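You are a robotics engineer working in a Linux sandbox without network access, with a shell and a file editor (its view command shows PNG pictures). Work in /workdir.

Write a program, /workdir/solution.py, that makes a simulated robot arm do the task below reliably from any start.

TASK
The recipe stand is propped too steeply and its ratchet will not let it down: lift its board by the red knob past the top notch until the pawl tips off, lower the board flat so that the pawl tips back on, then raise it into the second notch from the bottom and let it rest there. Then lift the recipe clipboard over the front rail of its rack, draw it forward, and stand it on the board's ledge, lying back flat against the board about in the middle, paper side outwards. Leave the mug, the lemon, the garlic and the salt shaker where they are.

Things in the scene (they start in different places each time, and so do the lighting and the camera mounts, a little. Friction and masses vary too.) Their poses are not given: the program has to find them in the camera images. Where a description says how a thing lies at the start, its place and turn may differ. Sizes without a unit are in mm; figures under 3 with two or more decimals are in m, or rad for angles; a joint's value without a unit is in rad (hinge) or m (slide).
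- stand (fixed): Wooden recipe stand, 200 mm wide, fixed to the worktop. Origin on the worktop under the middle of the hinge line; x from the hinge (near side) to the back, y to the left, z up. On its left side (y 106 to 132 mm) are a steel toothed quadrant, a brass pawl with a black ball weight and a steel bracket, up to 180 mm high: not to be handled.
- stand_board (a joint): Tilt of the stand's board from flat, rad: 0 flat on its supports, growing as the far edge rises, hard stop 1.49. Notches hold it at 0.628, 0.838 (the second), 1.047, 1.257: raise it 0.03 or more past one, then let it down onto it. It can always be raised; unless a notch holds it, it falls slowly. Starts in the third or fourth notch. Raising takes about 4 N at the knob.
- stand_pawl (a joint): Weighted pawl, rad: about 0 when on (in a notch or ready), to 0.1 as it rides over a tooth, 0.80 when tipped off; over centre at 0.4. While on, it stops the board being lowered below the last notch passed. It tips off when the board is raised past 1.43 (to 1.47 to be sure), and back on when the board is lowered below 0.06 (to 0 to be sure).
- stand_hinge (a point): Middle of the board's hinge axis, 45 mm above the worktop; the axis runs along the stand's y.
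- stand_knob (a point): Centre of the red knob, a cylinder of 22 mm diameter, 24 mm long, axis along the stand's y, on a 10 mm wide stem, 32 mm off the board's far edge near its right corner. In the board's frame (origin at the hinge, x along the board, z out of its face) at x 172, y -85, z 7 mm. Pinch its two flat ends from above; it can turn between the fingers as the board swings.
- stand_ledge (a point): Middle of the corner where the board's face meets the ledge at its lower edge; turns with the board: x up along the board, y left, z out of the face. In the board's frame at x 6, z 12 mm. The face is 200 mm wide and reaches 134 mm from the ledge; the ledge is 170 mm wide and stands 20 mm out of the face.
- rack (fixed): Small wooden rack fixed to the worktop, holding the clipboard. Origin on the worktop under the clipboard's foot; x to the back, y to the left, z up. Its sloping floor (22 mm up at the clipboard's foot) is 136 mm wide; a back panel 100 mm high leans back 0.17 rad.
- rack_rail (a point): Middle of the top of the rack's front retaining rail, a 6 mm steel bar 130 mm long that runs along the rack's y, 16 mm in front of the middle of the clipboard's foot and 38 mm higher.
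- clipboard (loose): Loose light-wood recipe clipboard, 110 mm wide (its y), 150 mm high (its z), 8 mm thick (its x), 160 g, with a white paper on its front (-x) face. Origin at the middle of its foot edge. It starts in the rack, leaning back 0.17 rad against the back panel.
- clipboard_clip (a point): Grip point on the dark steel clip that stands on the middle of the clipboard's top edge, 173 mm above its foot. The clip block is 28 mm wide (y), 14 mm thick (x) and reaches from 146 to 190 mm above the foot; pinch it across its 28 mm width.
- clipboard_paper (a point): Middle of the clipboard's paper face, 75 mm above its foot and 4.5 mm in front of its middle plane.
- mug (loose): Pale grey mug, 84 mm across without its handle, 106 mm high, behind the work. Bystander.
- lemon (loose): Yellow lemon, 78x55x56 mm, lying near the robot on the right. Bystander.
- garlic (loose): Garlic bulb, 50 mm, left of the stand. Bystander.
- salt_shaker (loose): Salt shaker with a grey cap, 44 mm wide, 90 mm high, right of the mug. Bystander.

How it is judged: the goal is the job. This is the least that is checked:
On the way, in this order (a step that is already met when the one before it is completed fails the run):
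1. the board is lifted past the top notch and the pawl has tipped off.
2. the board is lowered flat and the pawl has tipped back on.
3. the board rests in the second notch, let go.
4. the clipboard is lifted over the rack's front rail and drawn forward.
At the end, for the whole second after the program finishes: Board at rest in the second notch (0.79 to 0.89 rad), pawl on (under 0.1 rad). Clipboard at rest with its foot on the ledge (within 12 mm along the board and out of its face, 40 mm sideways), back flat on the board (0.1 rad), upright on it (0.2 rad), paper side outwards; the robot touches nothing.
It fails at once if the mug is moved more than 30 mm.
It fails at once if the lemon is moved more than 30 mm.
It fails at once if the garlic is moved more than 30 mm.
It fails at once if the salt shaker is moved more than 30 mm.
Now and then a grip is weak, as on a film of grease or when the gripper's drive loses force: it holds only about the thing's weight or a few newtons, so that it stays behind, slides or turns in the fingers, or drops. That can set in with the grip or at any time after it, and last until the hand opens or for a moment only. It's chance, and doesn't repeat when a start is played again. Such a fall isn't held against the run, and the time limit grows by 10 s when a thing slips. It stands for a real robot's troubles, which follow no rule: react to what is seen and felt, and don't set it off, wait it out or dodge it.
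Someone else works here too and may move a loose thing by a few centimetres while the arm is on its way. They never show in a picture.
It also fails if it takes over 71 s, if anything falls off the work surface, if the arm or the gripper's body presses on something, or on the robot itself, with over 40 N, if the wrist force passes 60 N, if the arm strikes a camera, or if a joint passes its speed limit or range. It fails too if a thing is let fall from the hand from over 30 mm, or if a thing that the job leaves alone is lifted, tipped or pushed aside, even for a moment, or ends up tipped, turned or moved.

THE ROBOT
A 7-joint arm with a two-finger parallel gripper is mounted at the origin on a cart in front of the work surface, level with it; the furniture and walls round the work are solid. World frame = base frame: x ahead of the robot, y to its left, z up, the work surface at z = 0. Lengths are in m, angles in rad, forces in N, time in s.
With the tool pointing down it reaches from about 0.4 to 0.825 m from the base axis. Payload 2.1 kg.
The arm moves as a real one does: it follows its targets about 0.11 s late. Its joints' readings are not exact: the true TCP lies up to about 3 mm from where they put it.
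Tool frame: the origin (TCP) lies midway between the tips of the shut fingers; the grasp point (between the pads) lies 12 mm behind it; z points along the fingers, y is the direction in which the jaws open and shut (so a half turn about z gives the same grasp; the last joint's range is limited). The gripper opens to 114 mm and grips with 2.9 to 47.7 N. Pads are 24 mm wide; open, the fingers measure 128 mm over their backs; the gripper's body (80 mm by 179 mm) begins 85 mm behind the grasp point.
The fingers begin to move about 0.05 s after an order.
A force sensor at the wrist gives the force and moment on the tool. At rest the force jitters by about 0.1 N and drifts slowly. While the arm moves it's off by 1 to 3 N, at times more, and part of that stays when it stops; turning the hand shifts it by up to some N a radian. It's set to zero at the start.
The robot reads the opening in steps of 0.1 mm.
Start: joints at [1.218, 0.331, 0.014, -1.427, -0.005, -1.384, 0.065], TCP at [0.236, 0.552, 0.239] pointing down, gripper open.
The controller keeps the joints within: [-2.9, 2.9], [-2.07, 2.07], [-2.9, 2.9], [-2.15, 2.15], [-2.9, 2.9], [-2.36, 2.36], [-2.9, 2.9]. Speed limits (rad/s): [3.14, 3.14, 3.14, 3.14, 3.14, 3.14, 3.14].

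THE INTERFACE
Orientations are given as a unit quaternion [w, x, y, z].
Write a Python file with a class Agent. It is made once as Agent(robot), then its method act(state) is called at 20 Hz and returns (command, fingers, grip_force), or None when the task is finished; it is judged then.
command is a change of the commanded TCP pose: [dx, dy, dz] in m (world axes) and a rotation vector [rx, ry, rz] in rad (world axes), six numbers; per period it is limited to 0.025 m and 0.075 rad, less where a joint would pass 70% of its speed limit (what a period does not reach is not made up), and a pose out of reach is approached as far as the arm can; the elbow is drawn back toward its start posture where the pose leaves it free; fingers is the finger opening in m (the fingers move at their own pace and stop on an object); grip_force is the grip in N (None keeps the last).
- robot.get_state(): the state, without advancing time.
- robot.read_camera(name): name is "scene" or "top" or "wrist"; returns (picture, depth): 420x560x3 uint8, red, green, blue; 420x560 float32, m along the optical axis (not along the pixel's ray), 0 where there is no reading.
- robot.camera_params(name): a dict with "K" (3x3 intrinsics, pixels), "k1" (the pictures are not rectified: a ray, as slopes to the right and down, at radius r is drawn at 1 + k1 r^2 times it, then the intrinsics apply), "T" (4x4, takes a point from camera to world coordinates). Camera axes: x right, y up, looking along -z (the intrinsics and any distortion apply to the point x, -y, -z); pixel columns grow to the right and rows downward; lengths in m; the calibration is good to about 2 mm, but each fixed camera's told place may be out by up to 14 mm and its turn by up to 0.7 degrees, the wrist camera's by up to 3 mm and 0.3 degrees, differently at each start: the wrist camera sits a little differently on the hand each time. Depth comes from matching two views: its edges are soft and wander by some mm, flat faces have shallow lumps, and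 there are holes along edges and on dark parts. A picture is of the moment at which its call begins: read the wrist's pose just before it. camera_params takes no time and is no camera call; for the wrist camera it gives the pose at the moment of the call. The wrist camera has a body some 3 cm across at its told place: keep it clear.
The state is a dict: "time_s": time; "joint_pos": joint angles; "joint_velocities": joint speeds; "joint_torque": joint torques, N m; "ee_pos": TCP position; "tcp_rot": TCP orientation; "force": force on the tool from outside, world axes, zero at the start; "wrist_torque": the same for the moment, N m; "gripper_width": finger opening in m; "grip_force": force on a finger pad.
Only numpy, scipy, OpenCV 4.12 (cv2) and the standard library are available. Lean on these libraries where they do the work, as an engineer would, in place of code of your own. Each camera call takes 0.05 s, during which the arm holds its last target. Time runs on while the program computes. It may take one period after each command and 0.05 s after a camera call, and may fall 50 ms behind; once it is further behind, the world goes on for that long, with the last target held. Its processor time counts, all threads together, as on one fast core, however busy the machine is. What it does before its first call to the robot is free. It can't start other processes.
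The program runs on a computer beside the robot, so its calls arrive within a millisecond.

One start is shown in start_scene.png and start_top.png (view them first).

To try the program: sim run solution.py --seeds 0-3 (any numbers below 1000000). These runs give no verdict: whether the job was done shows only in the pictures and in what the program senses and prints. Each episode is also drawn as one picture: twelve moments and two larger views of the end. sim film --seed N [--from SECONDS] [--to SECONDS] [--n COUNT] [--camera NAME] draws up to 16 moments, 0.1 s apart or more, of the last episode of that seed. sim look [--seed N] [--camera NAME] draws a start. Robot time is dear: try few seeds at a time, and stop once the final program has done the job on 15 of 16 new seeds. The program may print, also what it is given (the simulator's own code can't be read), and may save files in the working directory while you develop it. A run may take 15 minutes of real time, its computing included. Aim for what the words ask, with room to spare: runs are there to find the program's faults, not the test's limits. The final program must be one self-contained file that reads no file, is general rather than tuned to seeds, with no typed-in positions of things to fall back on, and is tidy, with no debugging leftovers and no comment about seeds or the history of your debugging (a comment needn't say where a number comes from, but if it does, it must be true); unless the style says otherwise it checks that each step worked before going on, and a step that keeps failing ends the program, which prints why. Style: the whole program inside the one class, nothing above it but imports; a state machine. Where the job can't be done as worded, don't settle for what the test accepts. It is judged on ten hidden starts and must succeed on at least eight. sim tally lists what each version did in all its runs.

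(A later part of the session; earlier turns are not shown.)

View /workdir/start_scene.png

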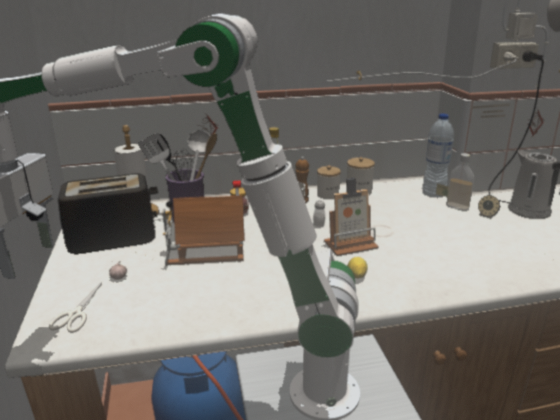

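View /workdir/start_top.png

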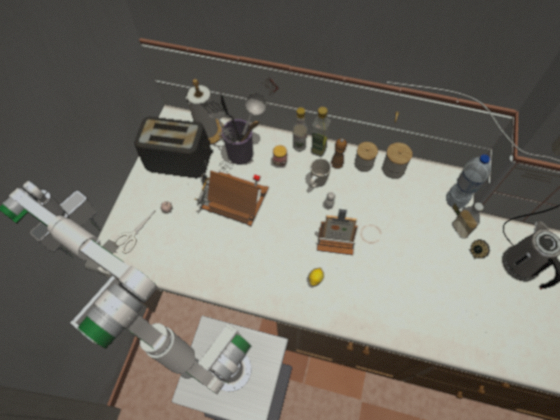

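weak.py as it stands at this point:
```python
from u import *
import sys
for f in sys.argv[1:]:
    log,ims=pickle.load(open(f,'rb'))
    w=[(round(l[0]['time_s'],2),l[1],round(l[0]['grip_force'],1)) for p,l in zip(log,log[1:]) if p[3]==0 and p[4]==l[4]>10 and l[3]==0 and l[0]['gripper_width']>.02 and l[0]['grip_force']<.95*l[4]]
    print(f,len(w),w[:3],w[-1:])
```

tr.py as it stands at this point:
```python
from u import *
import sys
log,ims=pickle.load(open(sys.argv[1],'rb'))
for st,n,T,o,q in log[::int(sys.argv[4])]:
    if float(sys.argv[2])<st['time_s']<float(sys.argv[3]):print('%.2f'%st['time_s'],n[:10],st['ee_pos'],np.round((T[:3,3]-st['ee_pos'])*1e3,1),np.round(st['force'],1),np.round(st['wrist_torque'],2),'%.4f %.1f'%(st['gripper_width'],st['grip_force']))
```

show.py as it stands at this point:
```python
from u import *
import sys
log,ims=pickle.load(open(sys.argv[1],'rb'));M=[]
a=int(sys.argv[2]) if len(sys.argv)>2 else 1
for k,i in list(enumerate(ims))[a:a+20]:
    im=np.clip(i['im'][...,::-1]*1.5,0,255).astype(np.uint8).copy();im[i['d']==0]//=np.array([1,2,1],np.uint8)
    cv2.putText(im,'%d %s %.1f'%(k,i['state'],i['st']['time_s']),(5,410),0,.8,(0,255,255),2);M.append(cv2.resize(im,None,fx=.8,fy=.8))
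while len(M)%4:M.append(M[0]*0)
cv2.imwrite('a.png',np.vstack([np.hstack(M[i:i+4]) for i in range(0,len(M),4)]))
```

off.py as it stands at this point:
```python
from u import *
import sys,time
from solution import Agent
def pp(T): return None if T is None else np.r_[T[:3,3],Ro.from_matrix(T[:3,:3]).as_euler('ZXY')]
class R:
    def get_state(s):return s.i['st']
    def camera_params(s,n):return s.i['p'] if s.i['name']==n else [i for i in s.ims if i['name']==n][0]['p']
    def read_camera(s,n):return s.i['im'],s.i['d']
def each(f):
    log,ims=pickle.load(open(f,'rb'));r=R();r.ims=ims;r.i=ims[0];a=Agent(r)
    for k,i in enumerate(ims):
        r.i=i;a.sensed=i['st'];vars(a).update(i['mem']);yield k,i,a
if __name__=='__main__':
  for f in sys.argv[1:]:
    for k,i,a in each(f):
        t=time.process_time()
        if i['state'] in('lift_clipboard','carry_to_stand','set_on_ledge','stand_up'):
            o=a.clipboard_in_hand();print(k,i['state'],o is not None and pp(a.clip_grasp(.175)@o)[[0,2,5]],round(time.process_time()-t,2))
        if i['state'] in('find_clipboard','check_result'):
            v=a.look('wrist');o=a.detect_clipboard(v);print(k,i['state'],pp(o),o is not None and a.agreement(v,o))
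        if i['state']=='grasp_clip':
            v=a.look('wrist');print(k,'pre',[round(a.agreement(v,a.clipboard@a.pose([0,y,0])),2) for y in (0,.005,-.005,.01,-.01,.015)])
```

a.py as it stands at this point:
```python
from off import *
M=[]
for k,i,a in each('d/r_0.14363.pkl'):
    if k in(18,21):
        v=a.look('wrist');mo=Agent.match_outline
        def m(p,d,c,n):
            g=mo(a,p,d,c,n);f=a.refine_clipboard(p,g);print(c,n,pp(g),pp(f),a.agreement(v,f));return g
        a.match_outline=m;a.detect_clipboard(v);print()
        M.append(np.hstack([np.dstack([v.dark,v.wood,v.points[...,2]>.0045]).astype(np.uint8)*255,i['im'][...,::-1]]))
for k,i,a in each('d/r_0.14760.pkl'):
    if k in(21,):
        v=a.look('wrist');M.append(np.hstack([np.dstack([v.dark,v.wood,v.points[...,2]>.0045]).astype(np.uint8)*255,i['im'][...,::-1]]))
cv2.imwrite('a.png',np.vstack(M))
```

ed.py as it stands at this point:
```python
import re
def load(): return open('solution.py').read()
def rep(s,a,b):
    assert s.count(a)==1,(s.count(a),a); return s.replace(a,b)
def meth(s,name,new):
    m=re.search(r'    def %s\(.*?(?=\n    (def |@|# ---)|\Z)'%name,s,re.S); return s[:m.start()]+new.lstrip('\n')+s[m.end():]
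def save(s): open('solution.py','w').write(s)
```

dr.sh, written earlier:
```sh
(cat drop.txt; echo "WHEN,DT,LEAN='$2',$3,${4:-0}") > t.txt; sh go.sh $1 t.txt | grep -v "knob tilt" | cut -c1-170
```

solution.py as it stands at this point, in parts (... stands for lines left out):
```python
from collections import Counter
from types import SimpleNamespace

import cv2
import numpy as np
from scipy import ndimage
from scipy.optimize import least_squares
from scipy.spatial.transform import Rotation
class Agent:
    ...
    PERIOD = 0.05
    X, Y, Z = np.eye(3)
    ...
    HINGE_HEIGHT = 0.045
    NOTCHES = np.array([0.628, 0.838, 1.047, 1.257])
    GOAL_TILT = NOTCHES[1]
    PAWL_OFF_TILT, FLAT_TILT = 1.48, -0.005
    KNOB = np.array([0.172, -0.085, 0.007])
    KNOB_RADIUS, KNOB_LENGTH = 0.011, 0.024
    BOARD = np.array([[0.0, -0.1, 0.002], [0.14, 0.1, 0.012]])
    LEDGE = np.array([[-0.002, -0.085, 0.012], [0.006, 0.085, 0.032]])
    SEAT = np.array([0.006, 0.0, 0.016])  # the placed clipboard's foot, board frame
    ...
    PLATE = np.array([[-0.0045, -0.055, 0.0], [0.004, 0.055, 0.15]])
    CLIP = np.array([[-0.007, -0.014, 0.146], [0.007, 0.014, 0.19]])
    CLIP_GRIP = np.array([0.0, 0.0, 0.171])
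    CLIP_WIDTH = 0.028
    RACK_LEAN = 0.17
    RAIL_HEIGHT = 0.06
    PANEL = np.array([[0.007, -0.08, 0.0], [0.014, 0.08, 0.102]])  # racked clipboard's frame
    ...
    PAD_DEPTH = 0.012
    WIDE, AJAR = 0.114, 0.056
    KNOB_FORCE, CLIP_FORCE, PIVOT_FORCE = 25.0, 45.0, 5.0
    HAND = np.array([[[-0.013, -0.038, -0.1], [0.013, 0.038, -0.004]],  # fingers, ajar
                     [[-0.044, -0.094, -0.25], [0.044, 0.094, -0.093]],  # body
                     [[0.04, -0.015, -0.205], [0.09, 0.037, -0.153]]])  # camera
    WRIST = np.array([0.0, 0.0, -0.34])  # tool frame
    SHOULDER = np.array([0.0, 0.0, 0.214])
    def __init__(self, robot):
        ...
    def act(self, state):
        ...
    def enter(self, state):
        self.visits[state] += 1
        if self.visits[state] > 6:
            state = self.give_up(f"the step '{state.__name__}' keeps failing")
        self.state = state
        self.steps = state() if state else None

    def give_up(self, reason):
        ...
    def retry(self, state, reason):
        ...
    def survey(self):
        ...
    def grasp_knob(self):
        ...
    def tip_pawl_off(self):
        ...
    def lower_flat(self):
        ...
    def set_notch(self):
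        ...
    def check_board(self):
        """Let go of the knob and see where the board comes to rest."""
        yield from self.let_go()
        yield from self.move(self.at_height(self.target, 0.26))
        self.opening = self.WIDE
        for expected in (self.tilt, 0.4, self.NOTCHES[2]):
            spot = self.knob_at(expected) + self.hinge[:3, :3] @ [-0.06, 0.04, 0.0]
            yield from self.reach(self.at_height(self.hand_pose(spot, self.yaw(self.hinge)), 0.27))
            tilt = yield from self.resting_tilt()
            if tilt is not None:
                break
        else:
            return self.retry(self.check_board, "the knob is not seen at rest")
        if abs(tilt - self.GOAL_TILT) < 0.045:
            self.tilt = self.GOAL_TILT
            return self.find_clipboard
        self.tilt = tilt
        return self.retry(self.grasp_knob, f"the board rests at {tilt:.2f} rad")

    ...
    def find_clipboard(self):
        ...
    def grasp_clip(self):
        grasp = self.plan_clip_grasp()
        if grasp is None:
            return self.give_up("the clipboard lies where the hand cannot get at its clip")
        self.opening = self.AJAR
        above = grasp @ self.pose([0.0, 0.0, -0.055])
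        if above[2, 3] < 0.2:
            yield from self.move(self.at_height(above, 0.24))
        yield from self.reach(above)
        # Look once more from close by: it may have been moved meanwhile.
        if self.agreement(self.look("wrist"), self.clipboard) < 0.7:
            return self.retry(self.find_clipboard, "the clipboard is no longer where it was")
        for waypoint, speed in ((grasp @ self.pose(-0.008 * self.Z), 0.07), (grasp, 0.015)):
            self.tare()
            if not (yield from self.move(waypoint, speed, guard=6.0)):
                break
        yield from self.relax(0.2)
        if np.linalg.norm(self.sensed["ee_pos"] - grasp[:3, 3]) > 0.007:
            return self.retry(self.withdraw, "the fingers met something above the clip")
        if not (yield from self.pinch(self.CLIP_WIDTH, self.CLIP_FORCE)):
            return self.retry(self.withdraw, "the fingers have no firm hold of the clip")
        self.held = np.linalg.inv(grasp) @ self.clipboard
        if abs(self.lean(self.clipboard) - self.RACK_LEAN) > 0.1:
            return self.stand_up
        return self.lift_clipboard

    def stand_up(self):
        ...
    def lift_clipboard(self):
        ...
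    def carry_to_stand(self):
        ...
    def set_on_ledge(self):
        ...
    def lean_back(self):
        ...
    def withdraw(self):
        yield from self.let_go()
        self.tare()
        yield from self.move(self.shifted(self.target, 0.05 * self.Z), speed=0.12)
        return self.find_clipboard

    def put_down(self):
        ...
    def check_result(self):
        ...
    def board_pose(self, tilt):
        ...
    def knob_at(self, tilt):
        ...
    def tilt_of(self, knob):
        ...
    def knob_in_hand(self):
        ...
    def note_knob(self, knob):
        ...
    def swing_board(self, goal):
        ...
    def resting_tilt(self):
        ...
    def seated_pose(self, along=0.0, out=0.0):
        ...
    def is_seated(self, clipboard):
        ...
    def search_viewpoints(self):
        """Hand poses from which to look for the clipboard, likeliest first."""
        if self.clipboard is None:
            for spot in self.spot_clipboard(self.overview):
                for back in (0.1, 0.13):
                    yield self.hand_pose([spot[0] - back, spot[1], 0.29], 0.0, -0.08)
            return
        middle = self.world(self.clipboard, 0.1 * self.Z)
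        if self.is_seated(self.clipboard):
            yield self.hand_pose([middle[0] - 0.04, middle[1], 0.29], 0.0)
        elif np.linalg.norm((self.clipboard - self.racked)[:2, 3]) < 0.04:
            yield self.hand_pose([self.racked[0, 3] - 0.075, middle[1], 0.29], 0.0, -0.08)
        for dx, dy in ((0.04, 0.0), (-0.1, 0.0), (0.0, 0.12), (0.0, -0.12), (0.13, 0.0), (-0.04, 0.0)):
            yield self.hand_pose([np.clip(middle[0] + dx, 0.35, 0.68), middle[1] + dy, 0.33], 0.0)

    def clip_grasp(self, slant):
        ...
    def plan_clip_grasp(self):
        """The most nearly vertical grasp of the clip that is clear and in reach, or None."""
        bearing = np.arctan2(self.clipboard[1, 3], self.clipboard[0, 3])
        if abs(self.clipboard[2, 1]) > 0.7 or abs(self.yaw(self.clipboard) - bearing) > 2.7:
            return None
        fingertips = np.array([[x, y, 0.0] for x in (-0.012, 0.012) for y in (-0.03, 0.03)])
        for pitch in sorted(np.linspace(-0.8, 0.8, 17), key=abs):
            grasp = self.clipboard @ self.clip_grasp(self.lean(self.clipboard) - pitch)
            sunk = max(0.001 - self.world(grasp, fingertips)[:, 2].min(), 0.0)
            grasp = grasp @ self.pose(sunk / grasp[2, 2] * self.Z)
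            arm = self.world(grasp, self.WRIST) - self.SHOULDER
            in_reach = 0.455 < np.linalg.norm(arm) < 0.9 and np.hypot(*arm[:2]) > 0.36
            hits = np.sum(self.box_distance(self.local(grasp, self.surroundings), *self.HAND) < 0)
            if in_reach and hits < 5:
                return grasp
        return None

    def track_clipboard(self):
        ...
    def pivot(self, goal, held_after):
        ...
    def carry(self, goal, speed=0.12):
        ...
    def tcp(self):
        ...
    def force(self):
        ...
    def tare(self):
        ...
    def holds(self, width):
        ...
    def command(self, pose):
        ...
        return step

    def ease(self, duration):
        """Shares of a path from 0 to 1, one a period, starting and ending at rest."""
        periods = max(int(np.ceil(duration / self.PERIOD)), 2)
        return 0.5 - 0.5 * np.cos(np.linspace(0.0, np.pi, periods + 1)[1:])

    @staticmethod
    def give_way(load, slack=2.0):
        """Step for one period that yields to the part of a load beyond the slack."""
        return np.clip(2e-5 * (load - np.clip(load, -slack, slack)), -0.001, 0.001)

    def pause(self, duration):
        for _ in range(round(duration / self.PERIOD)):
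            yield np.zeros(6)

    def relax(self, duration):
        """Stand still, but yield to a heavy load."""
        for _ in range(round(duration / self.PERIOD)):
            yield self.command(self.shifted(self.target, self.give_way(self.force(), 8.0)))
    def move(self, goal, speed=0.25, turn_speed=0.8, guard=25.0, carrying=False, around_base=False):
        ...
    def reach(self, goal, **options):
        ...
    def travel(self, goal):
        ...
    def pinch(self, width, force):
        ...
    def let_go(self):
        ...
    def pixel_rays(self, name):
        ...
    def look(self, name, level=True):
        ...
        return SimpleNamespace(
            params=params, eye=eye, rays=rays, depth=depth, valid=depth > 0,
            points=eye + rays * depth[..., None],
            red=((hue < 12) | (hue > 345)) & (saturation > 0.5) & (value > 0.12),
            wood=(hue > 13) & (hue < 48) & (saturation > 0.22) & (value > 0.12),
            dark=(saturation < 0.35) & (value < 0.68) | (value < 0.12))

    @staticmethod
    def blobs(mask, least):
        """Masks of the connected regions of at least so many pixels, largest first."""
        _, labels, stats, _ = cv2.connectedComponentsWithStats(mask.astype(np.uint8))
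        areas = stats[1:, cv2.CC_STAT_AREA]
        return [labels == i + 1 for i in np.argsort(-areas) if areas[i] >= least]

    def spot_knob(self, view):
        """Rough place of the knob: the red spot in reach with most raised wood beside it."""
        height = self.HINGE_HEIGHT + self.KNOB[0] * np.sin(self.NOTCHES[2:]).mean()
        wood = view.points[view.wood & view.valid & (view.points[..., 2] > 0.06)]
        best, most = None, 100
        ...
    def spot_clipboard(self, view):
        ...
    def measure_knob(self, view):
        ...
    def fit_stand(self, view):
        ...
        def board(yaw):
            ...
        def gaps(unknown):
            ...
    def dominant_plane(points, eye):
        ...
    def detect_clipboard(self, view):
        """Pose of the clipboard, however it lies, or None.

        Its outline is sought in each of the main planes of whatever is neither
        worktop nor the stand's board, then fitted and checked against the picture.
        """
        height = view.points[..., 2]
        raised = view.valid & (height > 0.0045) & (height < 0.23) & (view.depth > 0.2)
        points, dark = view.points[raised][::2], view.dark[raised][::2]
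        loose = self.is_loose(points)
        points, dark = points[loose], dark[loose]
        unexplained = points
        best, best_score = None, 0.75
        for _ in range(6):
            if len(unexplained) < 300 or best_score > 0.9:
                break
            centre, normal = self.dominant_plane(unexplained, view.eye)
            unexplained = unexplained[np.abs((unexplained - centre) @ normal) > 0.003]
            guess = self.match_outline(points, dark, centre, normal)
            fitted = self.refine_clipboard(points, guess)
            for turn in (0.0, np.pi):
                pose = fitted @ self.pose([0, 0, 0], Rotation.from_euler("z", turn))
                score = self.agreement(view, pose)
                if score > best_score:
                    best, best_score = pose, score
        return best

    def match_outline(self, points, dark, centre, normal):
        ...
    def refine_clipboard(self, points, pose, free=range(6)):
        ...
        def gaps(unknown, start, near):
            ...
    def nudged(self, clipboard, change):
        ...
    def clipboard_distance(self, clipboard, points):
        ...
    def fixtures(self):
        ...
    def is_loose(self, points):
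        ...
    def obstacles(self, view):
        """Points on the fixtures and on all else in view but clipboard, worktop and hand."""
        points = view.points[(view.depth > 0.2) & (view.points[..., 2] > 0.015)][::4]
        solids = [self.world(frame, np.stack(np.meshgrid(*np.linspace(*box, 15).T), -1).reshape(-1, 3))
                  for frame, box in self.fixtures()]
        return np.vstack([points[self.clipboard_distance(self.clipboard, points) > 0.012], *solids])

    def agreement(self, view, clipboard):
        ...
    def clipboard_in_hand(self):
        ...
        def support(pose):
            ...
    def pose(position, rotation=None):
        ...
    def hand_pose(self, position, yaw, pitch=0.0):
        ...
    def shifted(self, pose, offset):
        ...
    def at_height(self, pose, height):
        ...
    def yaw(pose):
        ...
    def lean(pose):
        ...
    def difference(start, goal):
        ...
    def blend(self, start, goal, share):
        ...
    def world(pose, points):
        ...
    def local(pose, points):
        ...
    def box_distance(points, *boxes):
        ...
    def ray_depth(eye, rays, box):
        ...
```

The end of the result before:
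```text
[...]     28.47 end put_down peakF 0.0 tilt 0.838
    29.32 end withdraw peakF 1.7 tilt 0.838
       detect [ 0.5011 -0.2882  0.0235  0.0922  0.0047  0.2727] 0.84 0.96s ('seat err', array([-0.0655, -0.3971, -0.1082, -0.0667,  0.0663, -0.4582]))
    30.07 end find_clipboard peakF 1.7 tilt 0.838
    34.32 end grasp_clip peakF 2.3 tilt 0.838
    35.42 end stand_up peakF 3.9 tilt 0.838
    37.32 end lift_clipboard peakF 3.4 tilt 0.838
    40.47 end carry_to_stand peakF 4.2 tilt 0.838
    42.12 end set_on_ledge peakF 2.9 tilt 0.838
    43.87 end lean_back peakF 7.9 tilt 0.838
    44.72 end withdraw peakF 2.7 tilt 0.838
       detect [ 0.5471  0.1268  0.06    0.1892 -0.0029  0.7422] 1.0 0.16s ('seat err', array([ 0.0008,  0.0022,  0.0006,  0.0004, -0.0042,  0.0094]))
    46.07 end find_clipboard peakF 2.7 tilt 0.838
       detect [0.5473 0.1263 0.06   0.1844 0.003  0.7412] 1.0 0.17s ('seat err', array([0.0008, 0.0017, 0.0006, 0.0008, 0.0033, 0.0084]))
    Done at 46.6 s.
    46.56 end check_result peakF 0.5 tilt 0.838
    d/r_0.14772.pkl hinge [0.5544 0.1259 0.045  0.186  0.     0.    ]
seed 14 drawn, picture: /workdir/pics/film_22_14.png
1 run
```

```bash
cd /workdir; python3 weak.py d/r_0.12265.pkl d/r_0.14772.pkl; python3 tr.py d/r_0.12265.pkl 23.3 23.9 1; python3 tr.py d/r_0.12265.pkl 28.9 29.4 1; python3 tr.py d/r_0.14772.pkl 20.7 21.2 1; python3 show.py d/r_0.12265.pkl 12; cp a.png b.png; python3 show.py d/r_0.14772.pkl 13; python3 -c "
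import cv2,numpy as np;cv2.imwrite('a.png',np.vstack([cv2.imread('b.png'),cv2.imread('a.png')[:672]]))"
```

View /workdir/a.png

```text
d/r_0.12265.pkl 10 [(23.81, 'grasp_clip', 18.9), (29.24, 'grasp_clip', 8.6), (29.29, 'grasp_clip', 6.8)] [(39.28, 'carry_to_stand', 0.0)]
d/r_0.14772.pkl 9 [(21.04, 'grasp_clip', 10.3), (21.09, 'grasp_clip', 8.7), (21.14, 'grasp_clip', 8.5)] [(28.47, 'lift_clipboard', 0.0)]
23.31 grasp_clip [ 0.4439 -0.2406  0.1769] [0.3 0.  1.2] [ 0.7  0.7 -0.2] [-0.01 -0.02 -0.01] 0.0414 0.0
23.36 grasp_clip [ 0.4439 -0.2405  0.1768] [0.3 0.  1.3] [ 0.9  0.7 -0.2] [ 0.   -0.02 -0.03] 0.0348 0.0
23.41 grasp_clip [ 0.4439 -0.24    0.177 ] [ 0.3 -0.5  1.2] [ 1.2 -0.1 -1.5] [ 0.23  0.01 -0.06] 0.0284 8.9
23.46 grasp_clip [ 0.4434 -0.2396  0.177 ] [ 0.7 -0.9  1.2] [ 0.6  0.2 -0.9] [-0.03  0.04 -0.06] 0.0282 7.9
23.51 grasp_clip [ 0.4434 -0.2396  0.177 ] [ 0.8 -0.9  1.2] [ 0.6  0.9 -0.9] [ 0.03  0.03 -0.06] 0.0282 7.9
23.56 grasp_clip [ 0.4434 -0.2397  0.177 ] [ 0.8 -0.8  1.1] [ 0.6  0.9 -1.2] [ 0.02  0.02 -0.02] 0.0282 7.9
23.61 grasp_clip [ 0.4435 -0.2399  0.1772] [ 0.7 -0.6  0.9] [ 0.5  0.7 -1.2] [ 0.04  0.01 -0.03] 0.0282 7.9
23.66 grasp_clip [ 0.4435 -0.2401  0.1774] [ 0.6 -0.4  0.7] [ 0.9  0.3 -1.8] [ 0.03  0.03 -0.04] 0.0278 44.7
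23.71 grasp_clip [ 0.4435 -0.2402  0.1775] [ 0.7 -0.3  0.6] [ 0.7  0.4 -1.4] [ 0.05  0.03 -0.01] 0.0278 44.7
23.76 grasp_clip [ 0.4435 -0.2402  0.1777] [ 0.6 -0.3  0.5] [ 0.6  0.7 -1.6] [ 0.05  0.06 -0.03] 0.0278 44.7
23.81 grasp_clip [ 0.4437 -0.2401  0.1779] [ 0.4 -0.4  0.3] [ 0.4  0.8 -0.8] [ 0.21  0.02 -0.08] 0.0279 18.9
23.86 withdraw [ 0.4439 -0.24    0.178 ] [ 0.2 -0.5  0.1] [ 0.3  1.1 -0.9] [ 0.21  0.01 -0.08] 0.0279 10.5
28.94 grasp_clip [ 0.4436 -0.2436  0.1778] [0.2 0.1 0.1] [1.  0.5 0.3] [-0.01 -0.01 -0.03] 0.0348 0.0
28.99 grasp_clip [ 0.4436 -0.2436  0.1778] [0.2 0.1 0.1] [0.8 0.2 0.4] [ 0.03 -0.01 -0.01] 0.0282 3.0
29.04 grasp_clip [ 0.4435 -0.2435  0.1779] [ 0.3 -0.   0. ] [1.  0.4 0.7] [ 0.06 -0.01 -0.05] 0.0281 8.0
29.09 grasp_clip [ 0.4435 -0.2435  0.1778] [ 0.3 -0.   0.1] [1.  0.3 0.6] [ 0.04 -0.01 -0.03] 0.0281 8.0
29.14 grasp_clip [ 0.4436 -0.2436  0.1778] [ 0.2 -0.   0.1] [1.1 0.3 0.8] [ 0.05 -0.01 -0.06] 0.0281 8.0
29.19 grasp_clip [ 0.4436 -0.2432  0.1779] [ 0.2 -0.4  0. ] [1.6 1.5 2. ] [ 0.31 -0.09 -0.12] 0.0278 33.7
29.24 grasp_clip [ 0.4426 -0.2428  0.1778] [ 1.2 -0.8  0.1] [0.9 0.8 0.7] [ 0.12 -0.04 -0.06] 0.0279 8.6
29.29 grasp_clip [ 0.4425 -0.2426  0.1778] [ 1.3 -0.9  0.1] [ 1.1  0.4 -0.1] [ 0.1  -0.04 -0.04] 0.0281 6.8
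29.34 grasp_clip [ 0.4428 -0.2427  0.1778] [ 1.  -0.9  0.1] [ 1.2  0.5 -0.1] [ 0.11 -0.03 -0.05] 0.0281 6.6
29.39 withdraw [ 0.4428 -0.2427  0.1777] [ 1.  -0.9  0.2] [1.1 0.5 0.1] [ 0.1  -0.05 -0.06] 0.0281 6.6
20.74 grasp_clip [ 0.5394 -0.2745  0.1769] [ 0.5 -0.6  0.7] [-0.2  0.3 -0.2] [ 0.   -0.01 -0.  ] 0.0348 0.0
20.79 grasp_clip [ 0.5396 -0.2756  0.1771] [0.4 0.5 0.5] [ 0.2 -1.   0.4] [-0.29 -0.06  0.02] 0.0281 0.6
20.84 grasp_clip [ 0.5393 -0.276   0.177 ] [0.6 0.9 0.6] [ 0.7 -0.5  1.3] [-0.09 -0.13  0.  ] 0.0279 8.0
20.89 grasp_clip [ 0.5388 -0.2766  0.1769] [1.2 1.5 0.7] [ 0.4 -0.3  1.2] [ 0.12 -0.12  0.01] 0.0279 8.0
20.94 grasp_clip [ 0.539  -0.2764  0.1769] [0.9 1.3 0.7] [ 0.3 -0.6  1.1] [-0.11 -0.02 -0.  ] 0.0279 8.0
20.99 grasp_clip [ 0.5392 -0.2763  0.1769] [0.7 1.2 0.7] [ 0.5 -0.1  0.9] [-0.15 -0.1  -0.01] 0.0278 33.7
21.04 grasp_clip [ 0.5393 -0.2762  0.1768] [0.6 1.1 0.8] [ 0.5 -0.8  1. ] [-0.19 -0.08  0.01] 0.0279 10.3
21.09 grasp_clip [ 0.5393 -0.276   0.1766] [0.6 0.9 1. ] [ 0.4 -0.7  0.7] [-0.25 -0.06 -0.  ] 0.0279 8.7
21.14 grasp_clip [ 0.5392 -0.276   0.1765] [0.7 0.8 1.1] [ 0.1 -1.   0.9] [-0.27 -0.06  0.01] 0.0279 8.5
21.19 withdraw [ 0.5392 -0.2758  0.1766] [0.7 0.7 1.1] [ 0.1 -0.9  0.3] [-0.3  -0.07  0.02] 0.0279 8.5
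```

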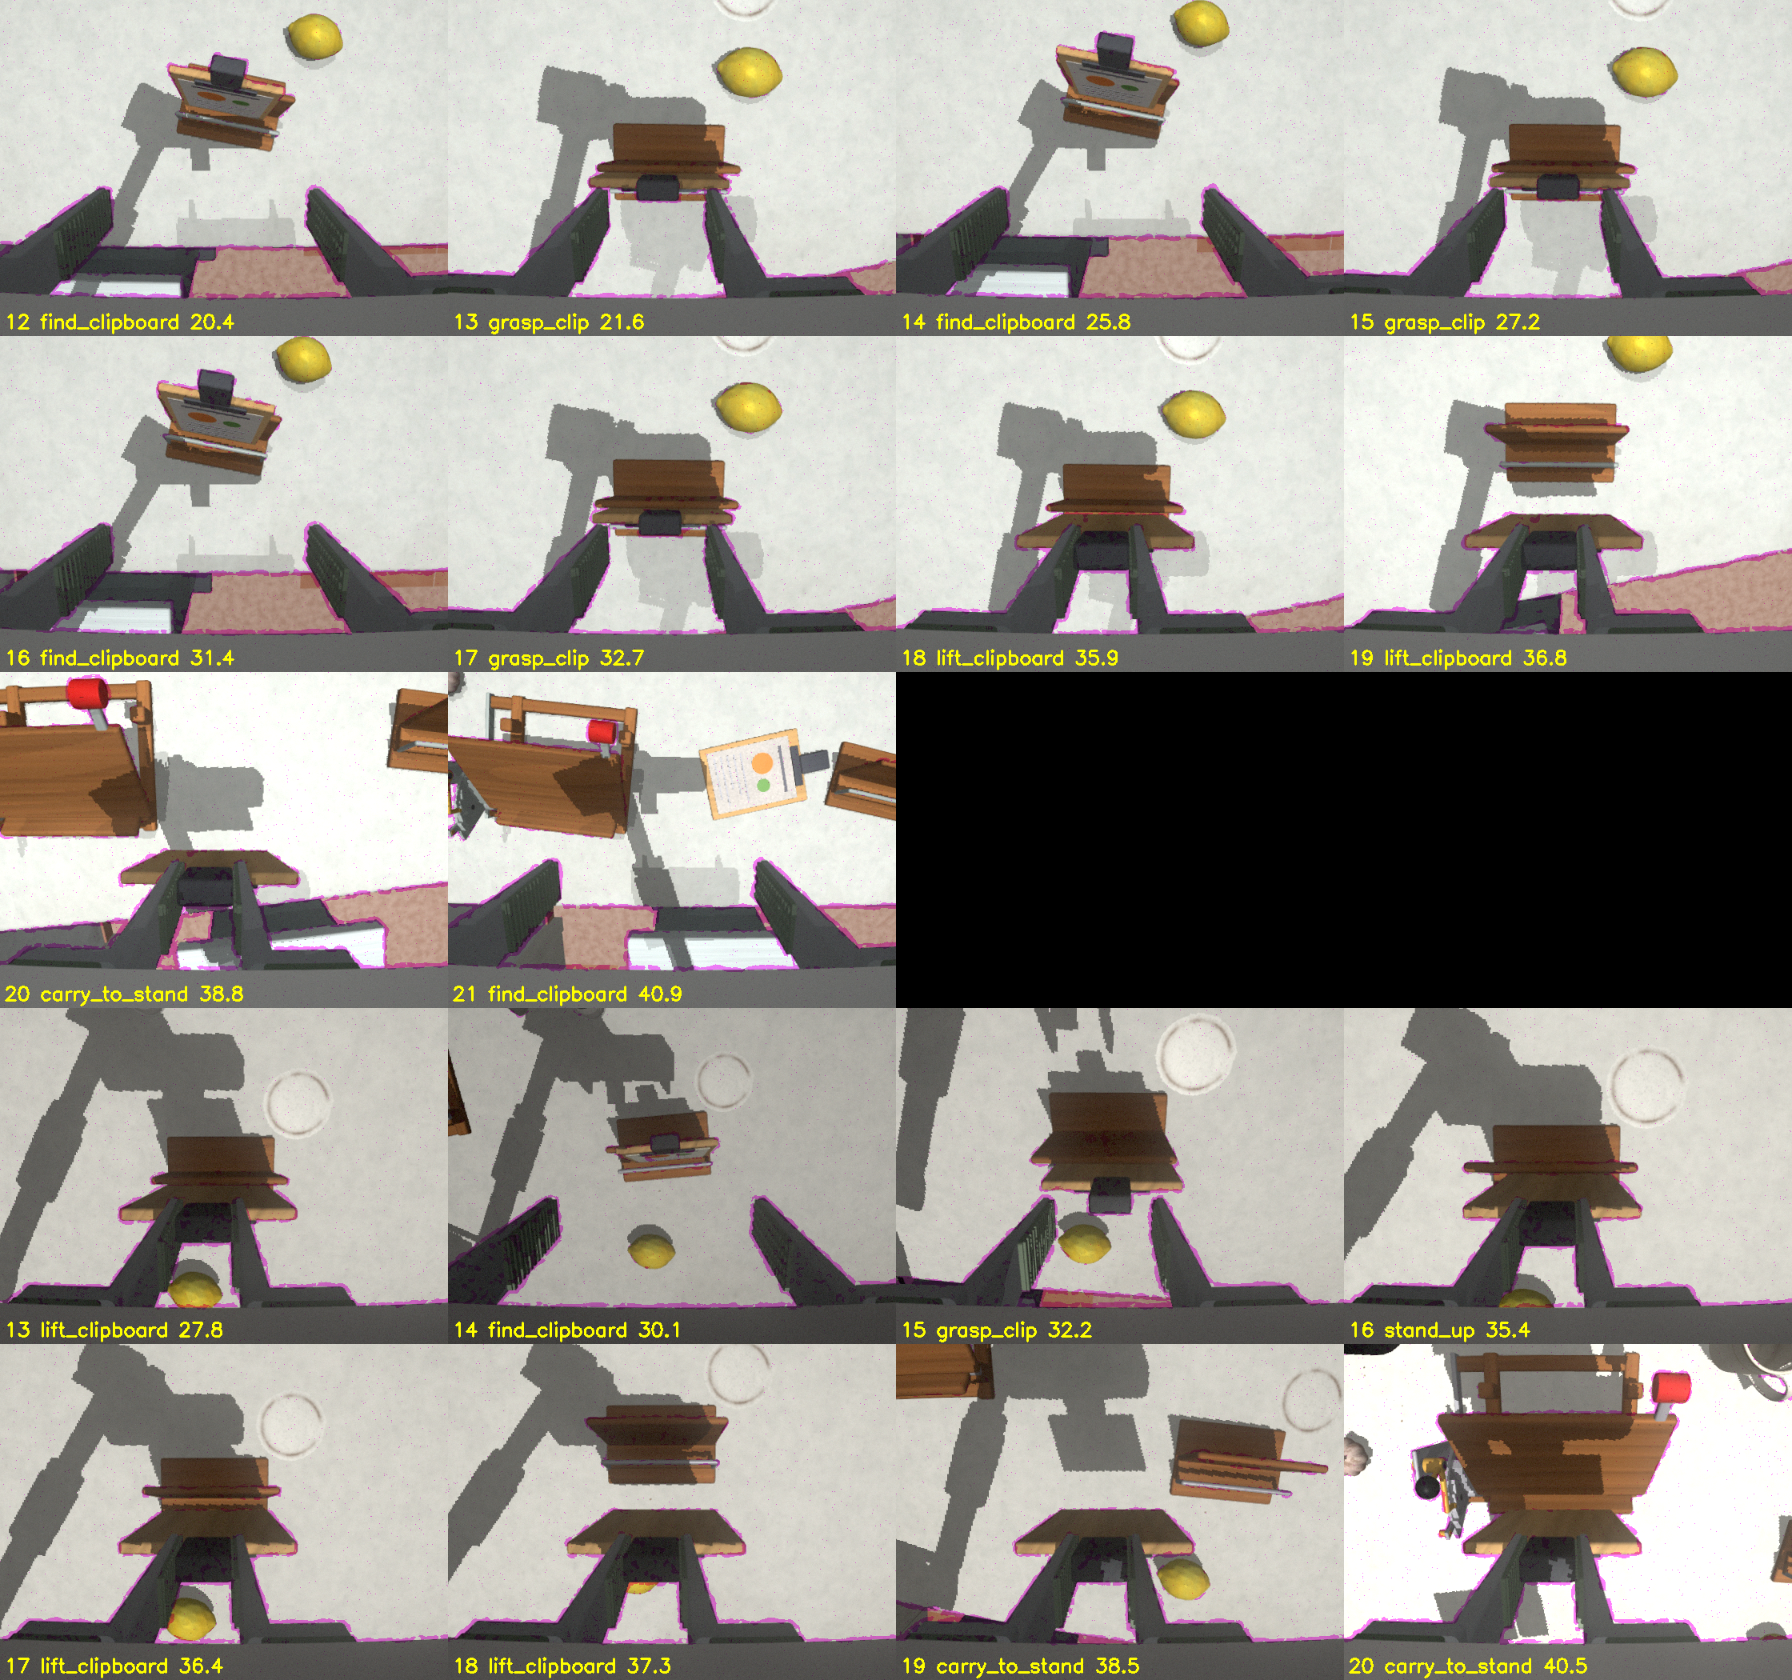

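```bash
cd /workdir; cat > a.py <<'E'
from off import *
for k,i,a in each('d/r_0.12265.pkl'):
    if k==21:
        v=a.look('wrist');a.clipboard=a.detect_clipboard(v);S=a.obstacles(v)
        for dz in (0,-.005):
          for p in np.linspace(-.8,.2,11):
            g=a.clipboard@a.pose([0,0,dz])@a.clip_grasp(a.lean(a.clipboard)-p)
            ft=np.array([[x,y,0] for x in(-.012,.012) for y in(-.03,.03)]);su=max(.001-a.world(g,ft)[:,2].min(),0);g=g@a.pose(su/g[2,2]*a.Z)
            arm=a.world(g,a.WRIST)-a.SHOULDER;L=a.local(g,S)
            print(dz,round(p,1),round(np.linalg.norm(arm),3),round(np.hypot(*arm[:2]),3),[(int((a.box_distance(L,b)<0).sum()),round(float(a.box_distance(L,b).min()),3)) for b in a.HAND])
E
python3 a.py
```

```text
0 -0.8 0.409 0.408 [(0, 0.008), (4, -0.009), (0, 0.04)]
0 -0.7 0.412 0.408 [(0, 0.005), (4, -0.014), (0, 0.051)]
0 -0.6 0.418 0.411 [(0, 0.003), (4, -0.013), (0, 0.068)]
0 -0.5 0.425 0.416 [(0, 0.003), (1, -0.008), (0, 0.062)]
0 -0.4 0.435 0.423 [(0, 0.002), (0, 0.012), (0, 0.055)]
0 -0.3 0.447 0.432 [(0, 0.002), (0, 0.002), (0, 0.049)]
0 -0.2 0.461 0.444 [(0, 0.001), (45, -0.007), (0, 0.043)]
0 -0.1 0.476 0.458 [(0, 0.0), (94, -0.016), (0, 0.039)]
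0 0.0 0.491 0.475 [(7, -0.001), (229, -0.025), (0, 0.033)]
0 0.1 0.509 0.493 [(168, -0.006), (333, -0.026), (0, 0.024)]
0 0.2 0.526 0.512 [(232, -0.013), (439, -0.028), (0, 0.015)]
-0.005 -0.8 0.409 0.408 [(0, 0.013), (4, -0.009), (0, 0.037)]
-0.005 -0.7 0.412 0.408 [(0, 0.01), (4, -0.017), (0, 0.047)]
-0.005 -0.6 0.417 0.41 [(0, 0.008), (4, -0.016), (0, 0.063)]
-0.005 -0.5 0.424 0.415 [(0, 0.007), (2, -0.013), (0, 0.065)]
-0.005 -0.4 0.434 0.421 [(0, 0.007), (0, 0.008), (0, 0.057)]
-0.005 -0.3 0.446 0.431 [(0, 0.007), (0, 0.006), (0, 0.05)]
-0.005 -0.2 0.459 0.442 [(0, 0.006), (33, -0.002), (0, 0.044)]
-0.005 -0.1 0.473 0.456 [(0, 0.005), (74, -0.012), (0, 0.04)]
-0.005 0.0 0.489 0.472 [(0, 0.004), (182, -0.022), (0, 0.033)]
-0.005 0.1 0.506 0.49 [(12, -0.001), (286, -0.025), (0, 0.024)]
-0.005 0.2 0.524 0.509 [(126, -0.009), (408, -0.027), (0, 0.015)]
```

```bash
cd /workdir; cat > e6.py <<'E'
from ed import *
s=load()
s=rep(s,'''        for pitch in sorted(np.linspace(-0.8, 0.8, 17), key=abs):
            grasp = self.clipboard @ self.clip_grasp(self.lean(self.clipboard) - pitch)
''','''        pitches = sorted(np.linspace(-0.8, 0.8, 17), key=abs)
        for along, pitch in product((0.0, -0.005, 0.007), pitches):
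            slant = self.lean(self.clipboard) - pitch
            grasp = self.clipboard @ self.pose(along * self.Z) @ self.clip_grasp(slant)
''')
s=rep(s,"from types","from itertools import product\nfrom types")
s=rep(s,"0.455 <","0.445 <")
s=rep(s,"view.points[(view.depth > 0.2) & (view","view.points[self.beyond_hand(view) & (view")
s=rep(s,"view.valid & (height > 0.0045) & (height < 0.23) & (view.depth > 0.2)","self.beyond_hand(view) & (height > 0.0045) & (height < 0.23)")
s=rep(s,'''    @staticmethod
    def blobs(''','''    @staticmethod
    def beyond_hand(view):
        """Pixels with depth that are clear of the hand and of its blurred edges."""
        return view.valid & ~ndimage.maximum_filter(view.valid & (view.depth < 0.2), size=21)

    @staticmethod
    def blobs(''')
s=rep(s,'''            return self.retry(self.withdraw, "the fingers have no firm hold of the clip")''','''            yield from self.let_go()
            return self.retry(self.grasp_clip, "the fingers have no firm hold of the clip")''')
s=rep(s,"        if above[2, 3] < 0.2:\n","        if above[2, 3] < 0.2 < self.target[2, 3]:\n")
s=rep(s,"[:2, 3]) < 0.04:","[:2, 3]) < 0.07:")
s=rep(s,"self.visits[state] > 6","self.visits[state] > 8")
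save(s)
E
python3 e6.py; for f in d/r_*; do python3 off.py $f | awk '/find_clip|check_res/{printf "%.2f ",$NF}'; done; echo;  (sh dr.sh 13 carry_to_stand 2.1; sh dr.sh 15 carry_to_stand 2.3;sh dr.sh 16 set_on_ledge 0) | grep -v inhand | sed 's/ q \[.*//'
```

```text
0.97 1.00 1.00 0.99 0.92 1.00 1.00 0.96 0.99 1.00 1.00 0.99 1.00 1.00 0.99 1.00 1.00 0.98 1.00 1.00 0.99 0.87 0.00 1.00 1.00 0.99 1.00 1.00 0.99 1.00 1.00 0.97 0.00 1.00 1.00 1.00 1.00 1.00 0.99 1.00 0.99 1.00 1.00 1.00 1.00 0.99 1.00 1.00 0.99 1.00 1.00 0.99 0.99 0.84 1.00 1.00 0.99 1.00 1.00 
seed 13: ran (48.88 s, 0.68 s of it while the program computed)
  peaks (forces smoothed over 0.04 s; joint_speed as a share of its limit): {'wrist_N': 8.76, 'joint_speed': 0.35}
  printed:
    3.70 end survey peakF 3.1 tilt 1.047
    6.65 end grasp_knob peakF 3.3 tilt 1.047
    8.70 end tip_pawl_off peakF 6.6 tilt 1.481
    12.35 end lower_flat peakF 8.2 tilt 0.0
    15.95 end set_notch peakF 9.2 tilt 0.839
    18.45 end check_board peakF 3.0 tilt 0.838
       detect [ 0.4134 -0.2386  0.0218 -0.1758 -0.0246  0.1786] 0.99 0.14s 
    20.40 end find_clipboard peakF 5.2 tilt 0.838
    23.83 end grasp_clip peakF 3.7 tilt 0.838
    25.78 end lift_clipboard peakF 3.4 tilt 0.838
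    At 28.3 s the clipboard was lost on the way; going on with 'put_down'.
    28.28 end carry_to_stand peakF 3.2 tilt 0.838
    28.28 end put_down peakF 0.0 tilt 0.838
    29.08 end withdraw peakF 2.2 tilt 0.838
       detect [ 0.3763  0.0672  0.0012  1.3797 -0.0111  0.4942] 0.97 0.15s ('seat err', array([ 0.0591, -0.1729, -0.026 ,  1.4769, -0.7417,  0.4314]))
    29.83 end find_clipboard peakF 2.0 tilt 0.838
    34.73 end grasp_clip peakF 2.6 tilt 0.838
    36.18 end stand_up peakF 3.4 tilt 0.838
    37.38 end lift_clipboard peakF 3.0 tilt 0.838
    41.53 end carry_to_stand peakF 3.4 tilt 0.838
    43.18 end set_on_ledge peakF 3.3 tilt 0.838
    44.93 end lean_back peakF 6.8 tilt 0.838
    45.78 end withdraw peakF 2.6 tilt 0.838
       detect [ 0.3715  0.2407  0.0599 -0.1117 -0.0058  0.7386] 1.0 0.15s ('seat err', array([ 0.0007, -0.0013,  0.0003,  0.0037, -0.0112,  0.0058]))
    46.83 end find_clipboard peakF 2.6 tilt 0.838
       detect [ 0.3712  0.2382  0.0598 -0.1044 -0.0105  0.7372] 1.0 0.15s ('seat err', array([ 0.0007, -0.0038,  0.0002,  0.006 , -0.0195,  0.0044]))
    Done at 47.3 s.
    47.33 end check_result peakF 1.2 tilt 0.838
    d/r_0.12265.pkl hinge [ 0.3788  0.241   0.0449 -0.1219  0.      0.    ]
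seed 13 drawn, picture: /workdir/pics/film_23_13.png
1 run
seed 15: ran (63.25 s, 0.95 s of it while the program computed)
  peaks (forces smoothed over 0.04 s; joint_speed as a share of its limit): {'wrist_N': 7.53, 'joint_speed': 0.39}
  printed:
    3.75 end survey peakF 3.3 tilt 1.047
    6.45 end grasp_knob peakF 4.0 tilt 1.047
    8.50 end tip_pawl_off peakF 5.8 tilt 1.482
    12.15 end lower_flat peakF 8.7 tilt 0.0
    15.75 end set_notch peakF 7.9 tilt 0.84
    18.25 end check_board peakF 2.6 tilt 0.838
       detect [ 0.4653 -0.4339  0.0214 -0.0512 -0.0162  0.1781] 0.97 0.16s 
    21.60 end find_clipboard peakF 3.8 tilt 0.838
    25.04 end grasp_clip peakF 3.2 tilt 0.838
    26.99 end lift_clipboard peakF 2.6 tilt 0.838
    At 29.7 s the clipboard was lost on the way; going on with 'put_down'.
    29.69 end carry_to_stand peakF 3.2 tilt 0.838
    29.69 end put_down peakF 0.0 tilt 0.838
    30.49 end withdraw peakF 1.2 tilt 0.838
       detect [ 0.4237  0.0497  0.0015  1.2067 -0.0005  0.5545] 0.99 0.16s ('seat err', array([ 0.0552, -0.1739, -0.0312,  1.3856, -0.7247,  0.431 ]))
    31.24 end find_clipboard peakF 2.5 tilt 0.838
    At 36.2 s the fingers have no firm hold of the clip; going on with 'grasp_clip'.
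    36.23 end grasp_clip peakF 2.5 tilt 0.838
    At 37.1 s the clipboard is no longer where it was; going on with 'find_clipboard'.
    37.08 end grasp_clip peakF 1.2 tilt 0.838
       detect [0.4184 0.0523 0.0017 1.2022 0.0022 0.5536] 0.99 0.17s ('seat err', array([ 0.0508, -0.1726, -0.0349,  1.3802, -0.7215,  0.4265]))
    39.53 end find_clipboard peakF 2.5 tilt 0.838
    At 42.1 s the clipboard is no longer where it was; going on with 'find_clipboard'.
    42.08 end grasp_clip peakF 2.3 tilt 0.838
       detect [ 0.4179  0.0524  0.0016  1.1985 -0.0028  0.5537] 0.98 0.17s ('seat err', array([ 0.0504, -0.1726, -0.0353,  1.3744, -0.726 ,  0.4228]))
    44.53 end find_clipboard peakF 2.5 tilt 0.838
    49.18 end grasp_clip peakF 2.4 tilt 0.838
    50.68 end stand_up peakF 2.6 tilt 0.838
    51.88 end lift_clipboard peakF 2.8 tilt 0.838
    55.88 end carry_to_stand peakF 2.7 tilt 0.838
    57.53 end set_on_ledge peakF 4.3 tilt 0.838
    59.28 end lean_back peakF 7.5 tilt 0.838
    60.13 end withdraw peakF 2.6 tilt 0.838
       detect [ 0.4423  0.2288  0.0603 -0.2246 -0.0021  0.7432] 1.0 0.17s ('seat err', array([-0.0005,  0.0047, -0.0022, -0.0005, -0.0023,  0.0104]))
    61.18 end find_clipboard peakF 2.0 tilt 0.838
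       detect [ 0.4418  0.2264  0.0602 -0.2152 -0.014   0.744 ] 1.0 0.16s ('seat err', array([-0.0005,  0.0024, -0.0023, -0.0015, -0.0175,  0.0111]))
    Done at 61.7 s.
    61.67 end check_result peakF 0.8 tilt 0.838
    d/r_0.13840.pkl hinge [ 0.4508  0.2219  0.0464 -0.2258  0.      0.    ]
seed 15 drawn, picture: /workdir/pics/film_24_15.png
1 run
seed 16: ran (30.77 s, 0.47 s of it while the program computed)
  peaks (forces smoothed over 0.04 s; joint_speed as a share of its limit): {'wrist_N': 7.87, 'joint_speed': 0.22}
  printed:
    4.25 end survey peakF 3.1 tilt 1.047
    6.90 end grasp_knob peakF 2.9 tilt 1.047
    8.95 end tip_pawl_off peakF 7.9 tilt 1.482
    11.90 end lower_flat peakF 5.2 tilt 0.001
    14.80 end set_notch peakF 8.2 tilt 0.84
    17.30 end check_board peakF 2.2 tilt 0.838
       detect [ 0.4771 -0.2438  0.0211  0.0489  0.0064  0.1751] 1.0 0.15s 
    18.95 end find_clipboard peakF 2.6 tilt 0.838
    22.43 end grasp_clip peakF 2.3 tilt 0.838
    24.38 end lift_clipboard peakF 3.1 tilt 0.838
    26.78 end carry_to_stand peakF 3.5 tilt 0.838
    At 27.2 s the clipboard slipped over the ledge; going on with 'put_down'.
    27.18 end set_on_ledge peakF 1.2 tilt 0.838
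    27.18 end put_down peakF 0.0 tilt 0.838
    27.98 end withdraw peakF 1.8 tilt 0.838
       detect [ 0.4966  0.0161  0.0602  0.2499 -0.0101  0.7439] 1.0 0.16s ('seat err', array([-0.0003, -0.0037,  0.    ,  0.0021, -0.0154,  0.011 ]))
    28.73 end find_clipboard peakF 3.2 tilt 0.838
       detect [ 0.4961  0.0177  0.0602  0.2456 -0.0049  0.7448] 1.0 0.17s ('seat err', array([-0.0003, -0.002 , -0.0001,  0.0023, -0.0087,  0.012 ]))
    Done at 29.2 s.
    29.23 end check_result peakF 1.0 tilt 0.838
    d/r_0.15471.pkl hinge [0.5035 0.0216 0.0448 0.2381 0.     0.    ]
seed 16 drawn, picture: /workdir/pics/film_25_16.png
1 run
```

```bash
cd /workdir; cat > a.py <<'E'
from off import *
for f in sorted(glob.glob('d/r_*')):
  for k,i,a in each(f):
    if i['state']=='grasp_clip':
        v=a.look('wrist');P=v.points[a.beyond_hand(v)][::2];P=P[a.is_loose(P)];r=a.refine_clipboard(P,a.clipboard,[0,1,2])
        print(f,k,round(a.agreement(v,a.clipboard),2),round(a.agreement(v,r),2),pp(np.linalg.inv(a.clipboard)@r)[:3])
E
python3 a.py; python3 show.py d/r_0.13840.pkl 16
```

View /workdir/a.png

```text
d/r_0.11694.pkl 11 1.0 1.0 [-0.0001 -0.0013  0.0007]
d/r_0.11945.pkl 12 1.0 1.0 [ 0.     -0.      0.0008]
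d/r_0.11945.pkl 14 0.99 1.0 [-0.0002  0.0001  0.0003]
d/r_0.12265.pkl 13 1.0 0.99 [-0.0004  0.0011  0.0002]
d/r_0.12265.pkl 18 0.99 0.94 [ 0.0006 -0.002   0.0012]
d/r_0.12323.pkl 11 0.93 0.93 [ 0.0011 -0.0021  0.0007]
d/r_0.12706.pkl 12 0.98 0.98 [-0.     -0.0012  0.0007]
d/r_0.12775.pkl 12 0.9 0.91 [-0.0001 -0.0024  0.0007]
d/r_0.13308.pkl 10 1.0 0.98 [-0.0001  0.0012  0.0005]
d/r_0.13308.pkl 15 1.0 1.0 [0.0002 0.0036 0.0012]
d/r_0.13377.pkl 11 1.0 1.0 [-0.      0.0004  0.0003]
d/r_0.13840.pkl 13 0.91 0.91 [0.0003 0.0005 0.0011]
d/r_0.13840.pkl 17 0.7 0.98 [-0.0039 -0.0002 -0.0007]
d/r_0.13840.pkl 18 0.63 1.0 [-0.0037  0.0056 -0.0012]
d/r_0.13840.pkl 20 0.69 1.0 [-0.0036  0.0014 -0.0014]
d/r_0.13840.pkl 22 0.73 0.99 [-0.0038  0.0001 -0.0014]
d/r_0.14205.pkl 12 1.0 0.98 [-0.0003 -0.0005  0.0007]
d/r_0.14363.pkl 12 0.99 0.99 [-0.0005 -0.0011  0.0002]
d/r_0.14363.pkl 17 0.82 0.98 [-0.0003  0.0005 -0.0019]
d/r_0.14363.pkl 19 0.63 0.0 [-0.0005 -0.0017  0.0423]
d/r_0.14363.pkl 23 1.0 0.97 [ 0.0001  0.0016 -0.0009]
d/r_0.14592.pkl 18 1.0 1.0 [-0.     -0.0015  0.0009]
d/r_0.14629.pkl 11 0.9 0.91 [0.0009 0.001  0.0004]
d/r_0.14760.pkl 12 1.0 1.0 [ 0.0001 -0.0004  0.0008]
d/r_0.14760.pkl 16 1.0 1.0 [0.0006 0.0002 0.001 ]
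d/r_0.14760.pkl 18 1.0 1.0 [0.0005 0.0009 0.0009]
d/r_0.14772.pkl 10 1.0 1.0 [-0.0003 -0.0006  0.0003]
d/r_0.14772.pkl 12 1.0 1.0 [-0.0003 -0.0002  0.0004]
d/r_0.14772.pkl 15 1.0 0.99 [-0.0005 -0.0006  0.0007]
d/r_0.14974.pkl 12 1.0 1.0 [0.0003 0.0007 0.0007]
d/r_0.15471.pkl 11 0.96 0.96 [-0.0004 -0.0017  0.0009]
```

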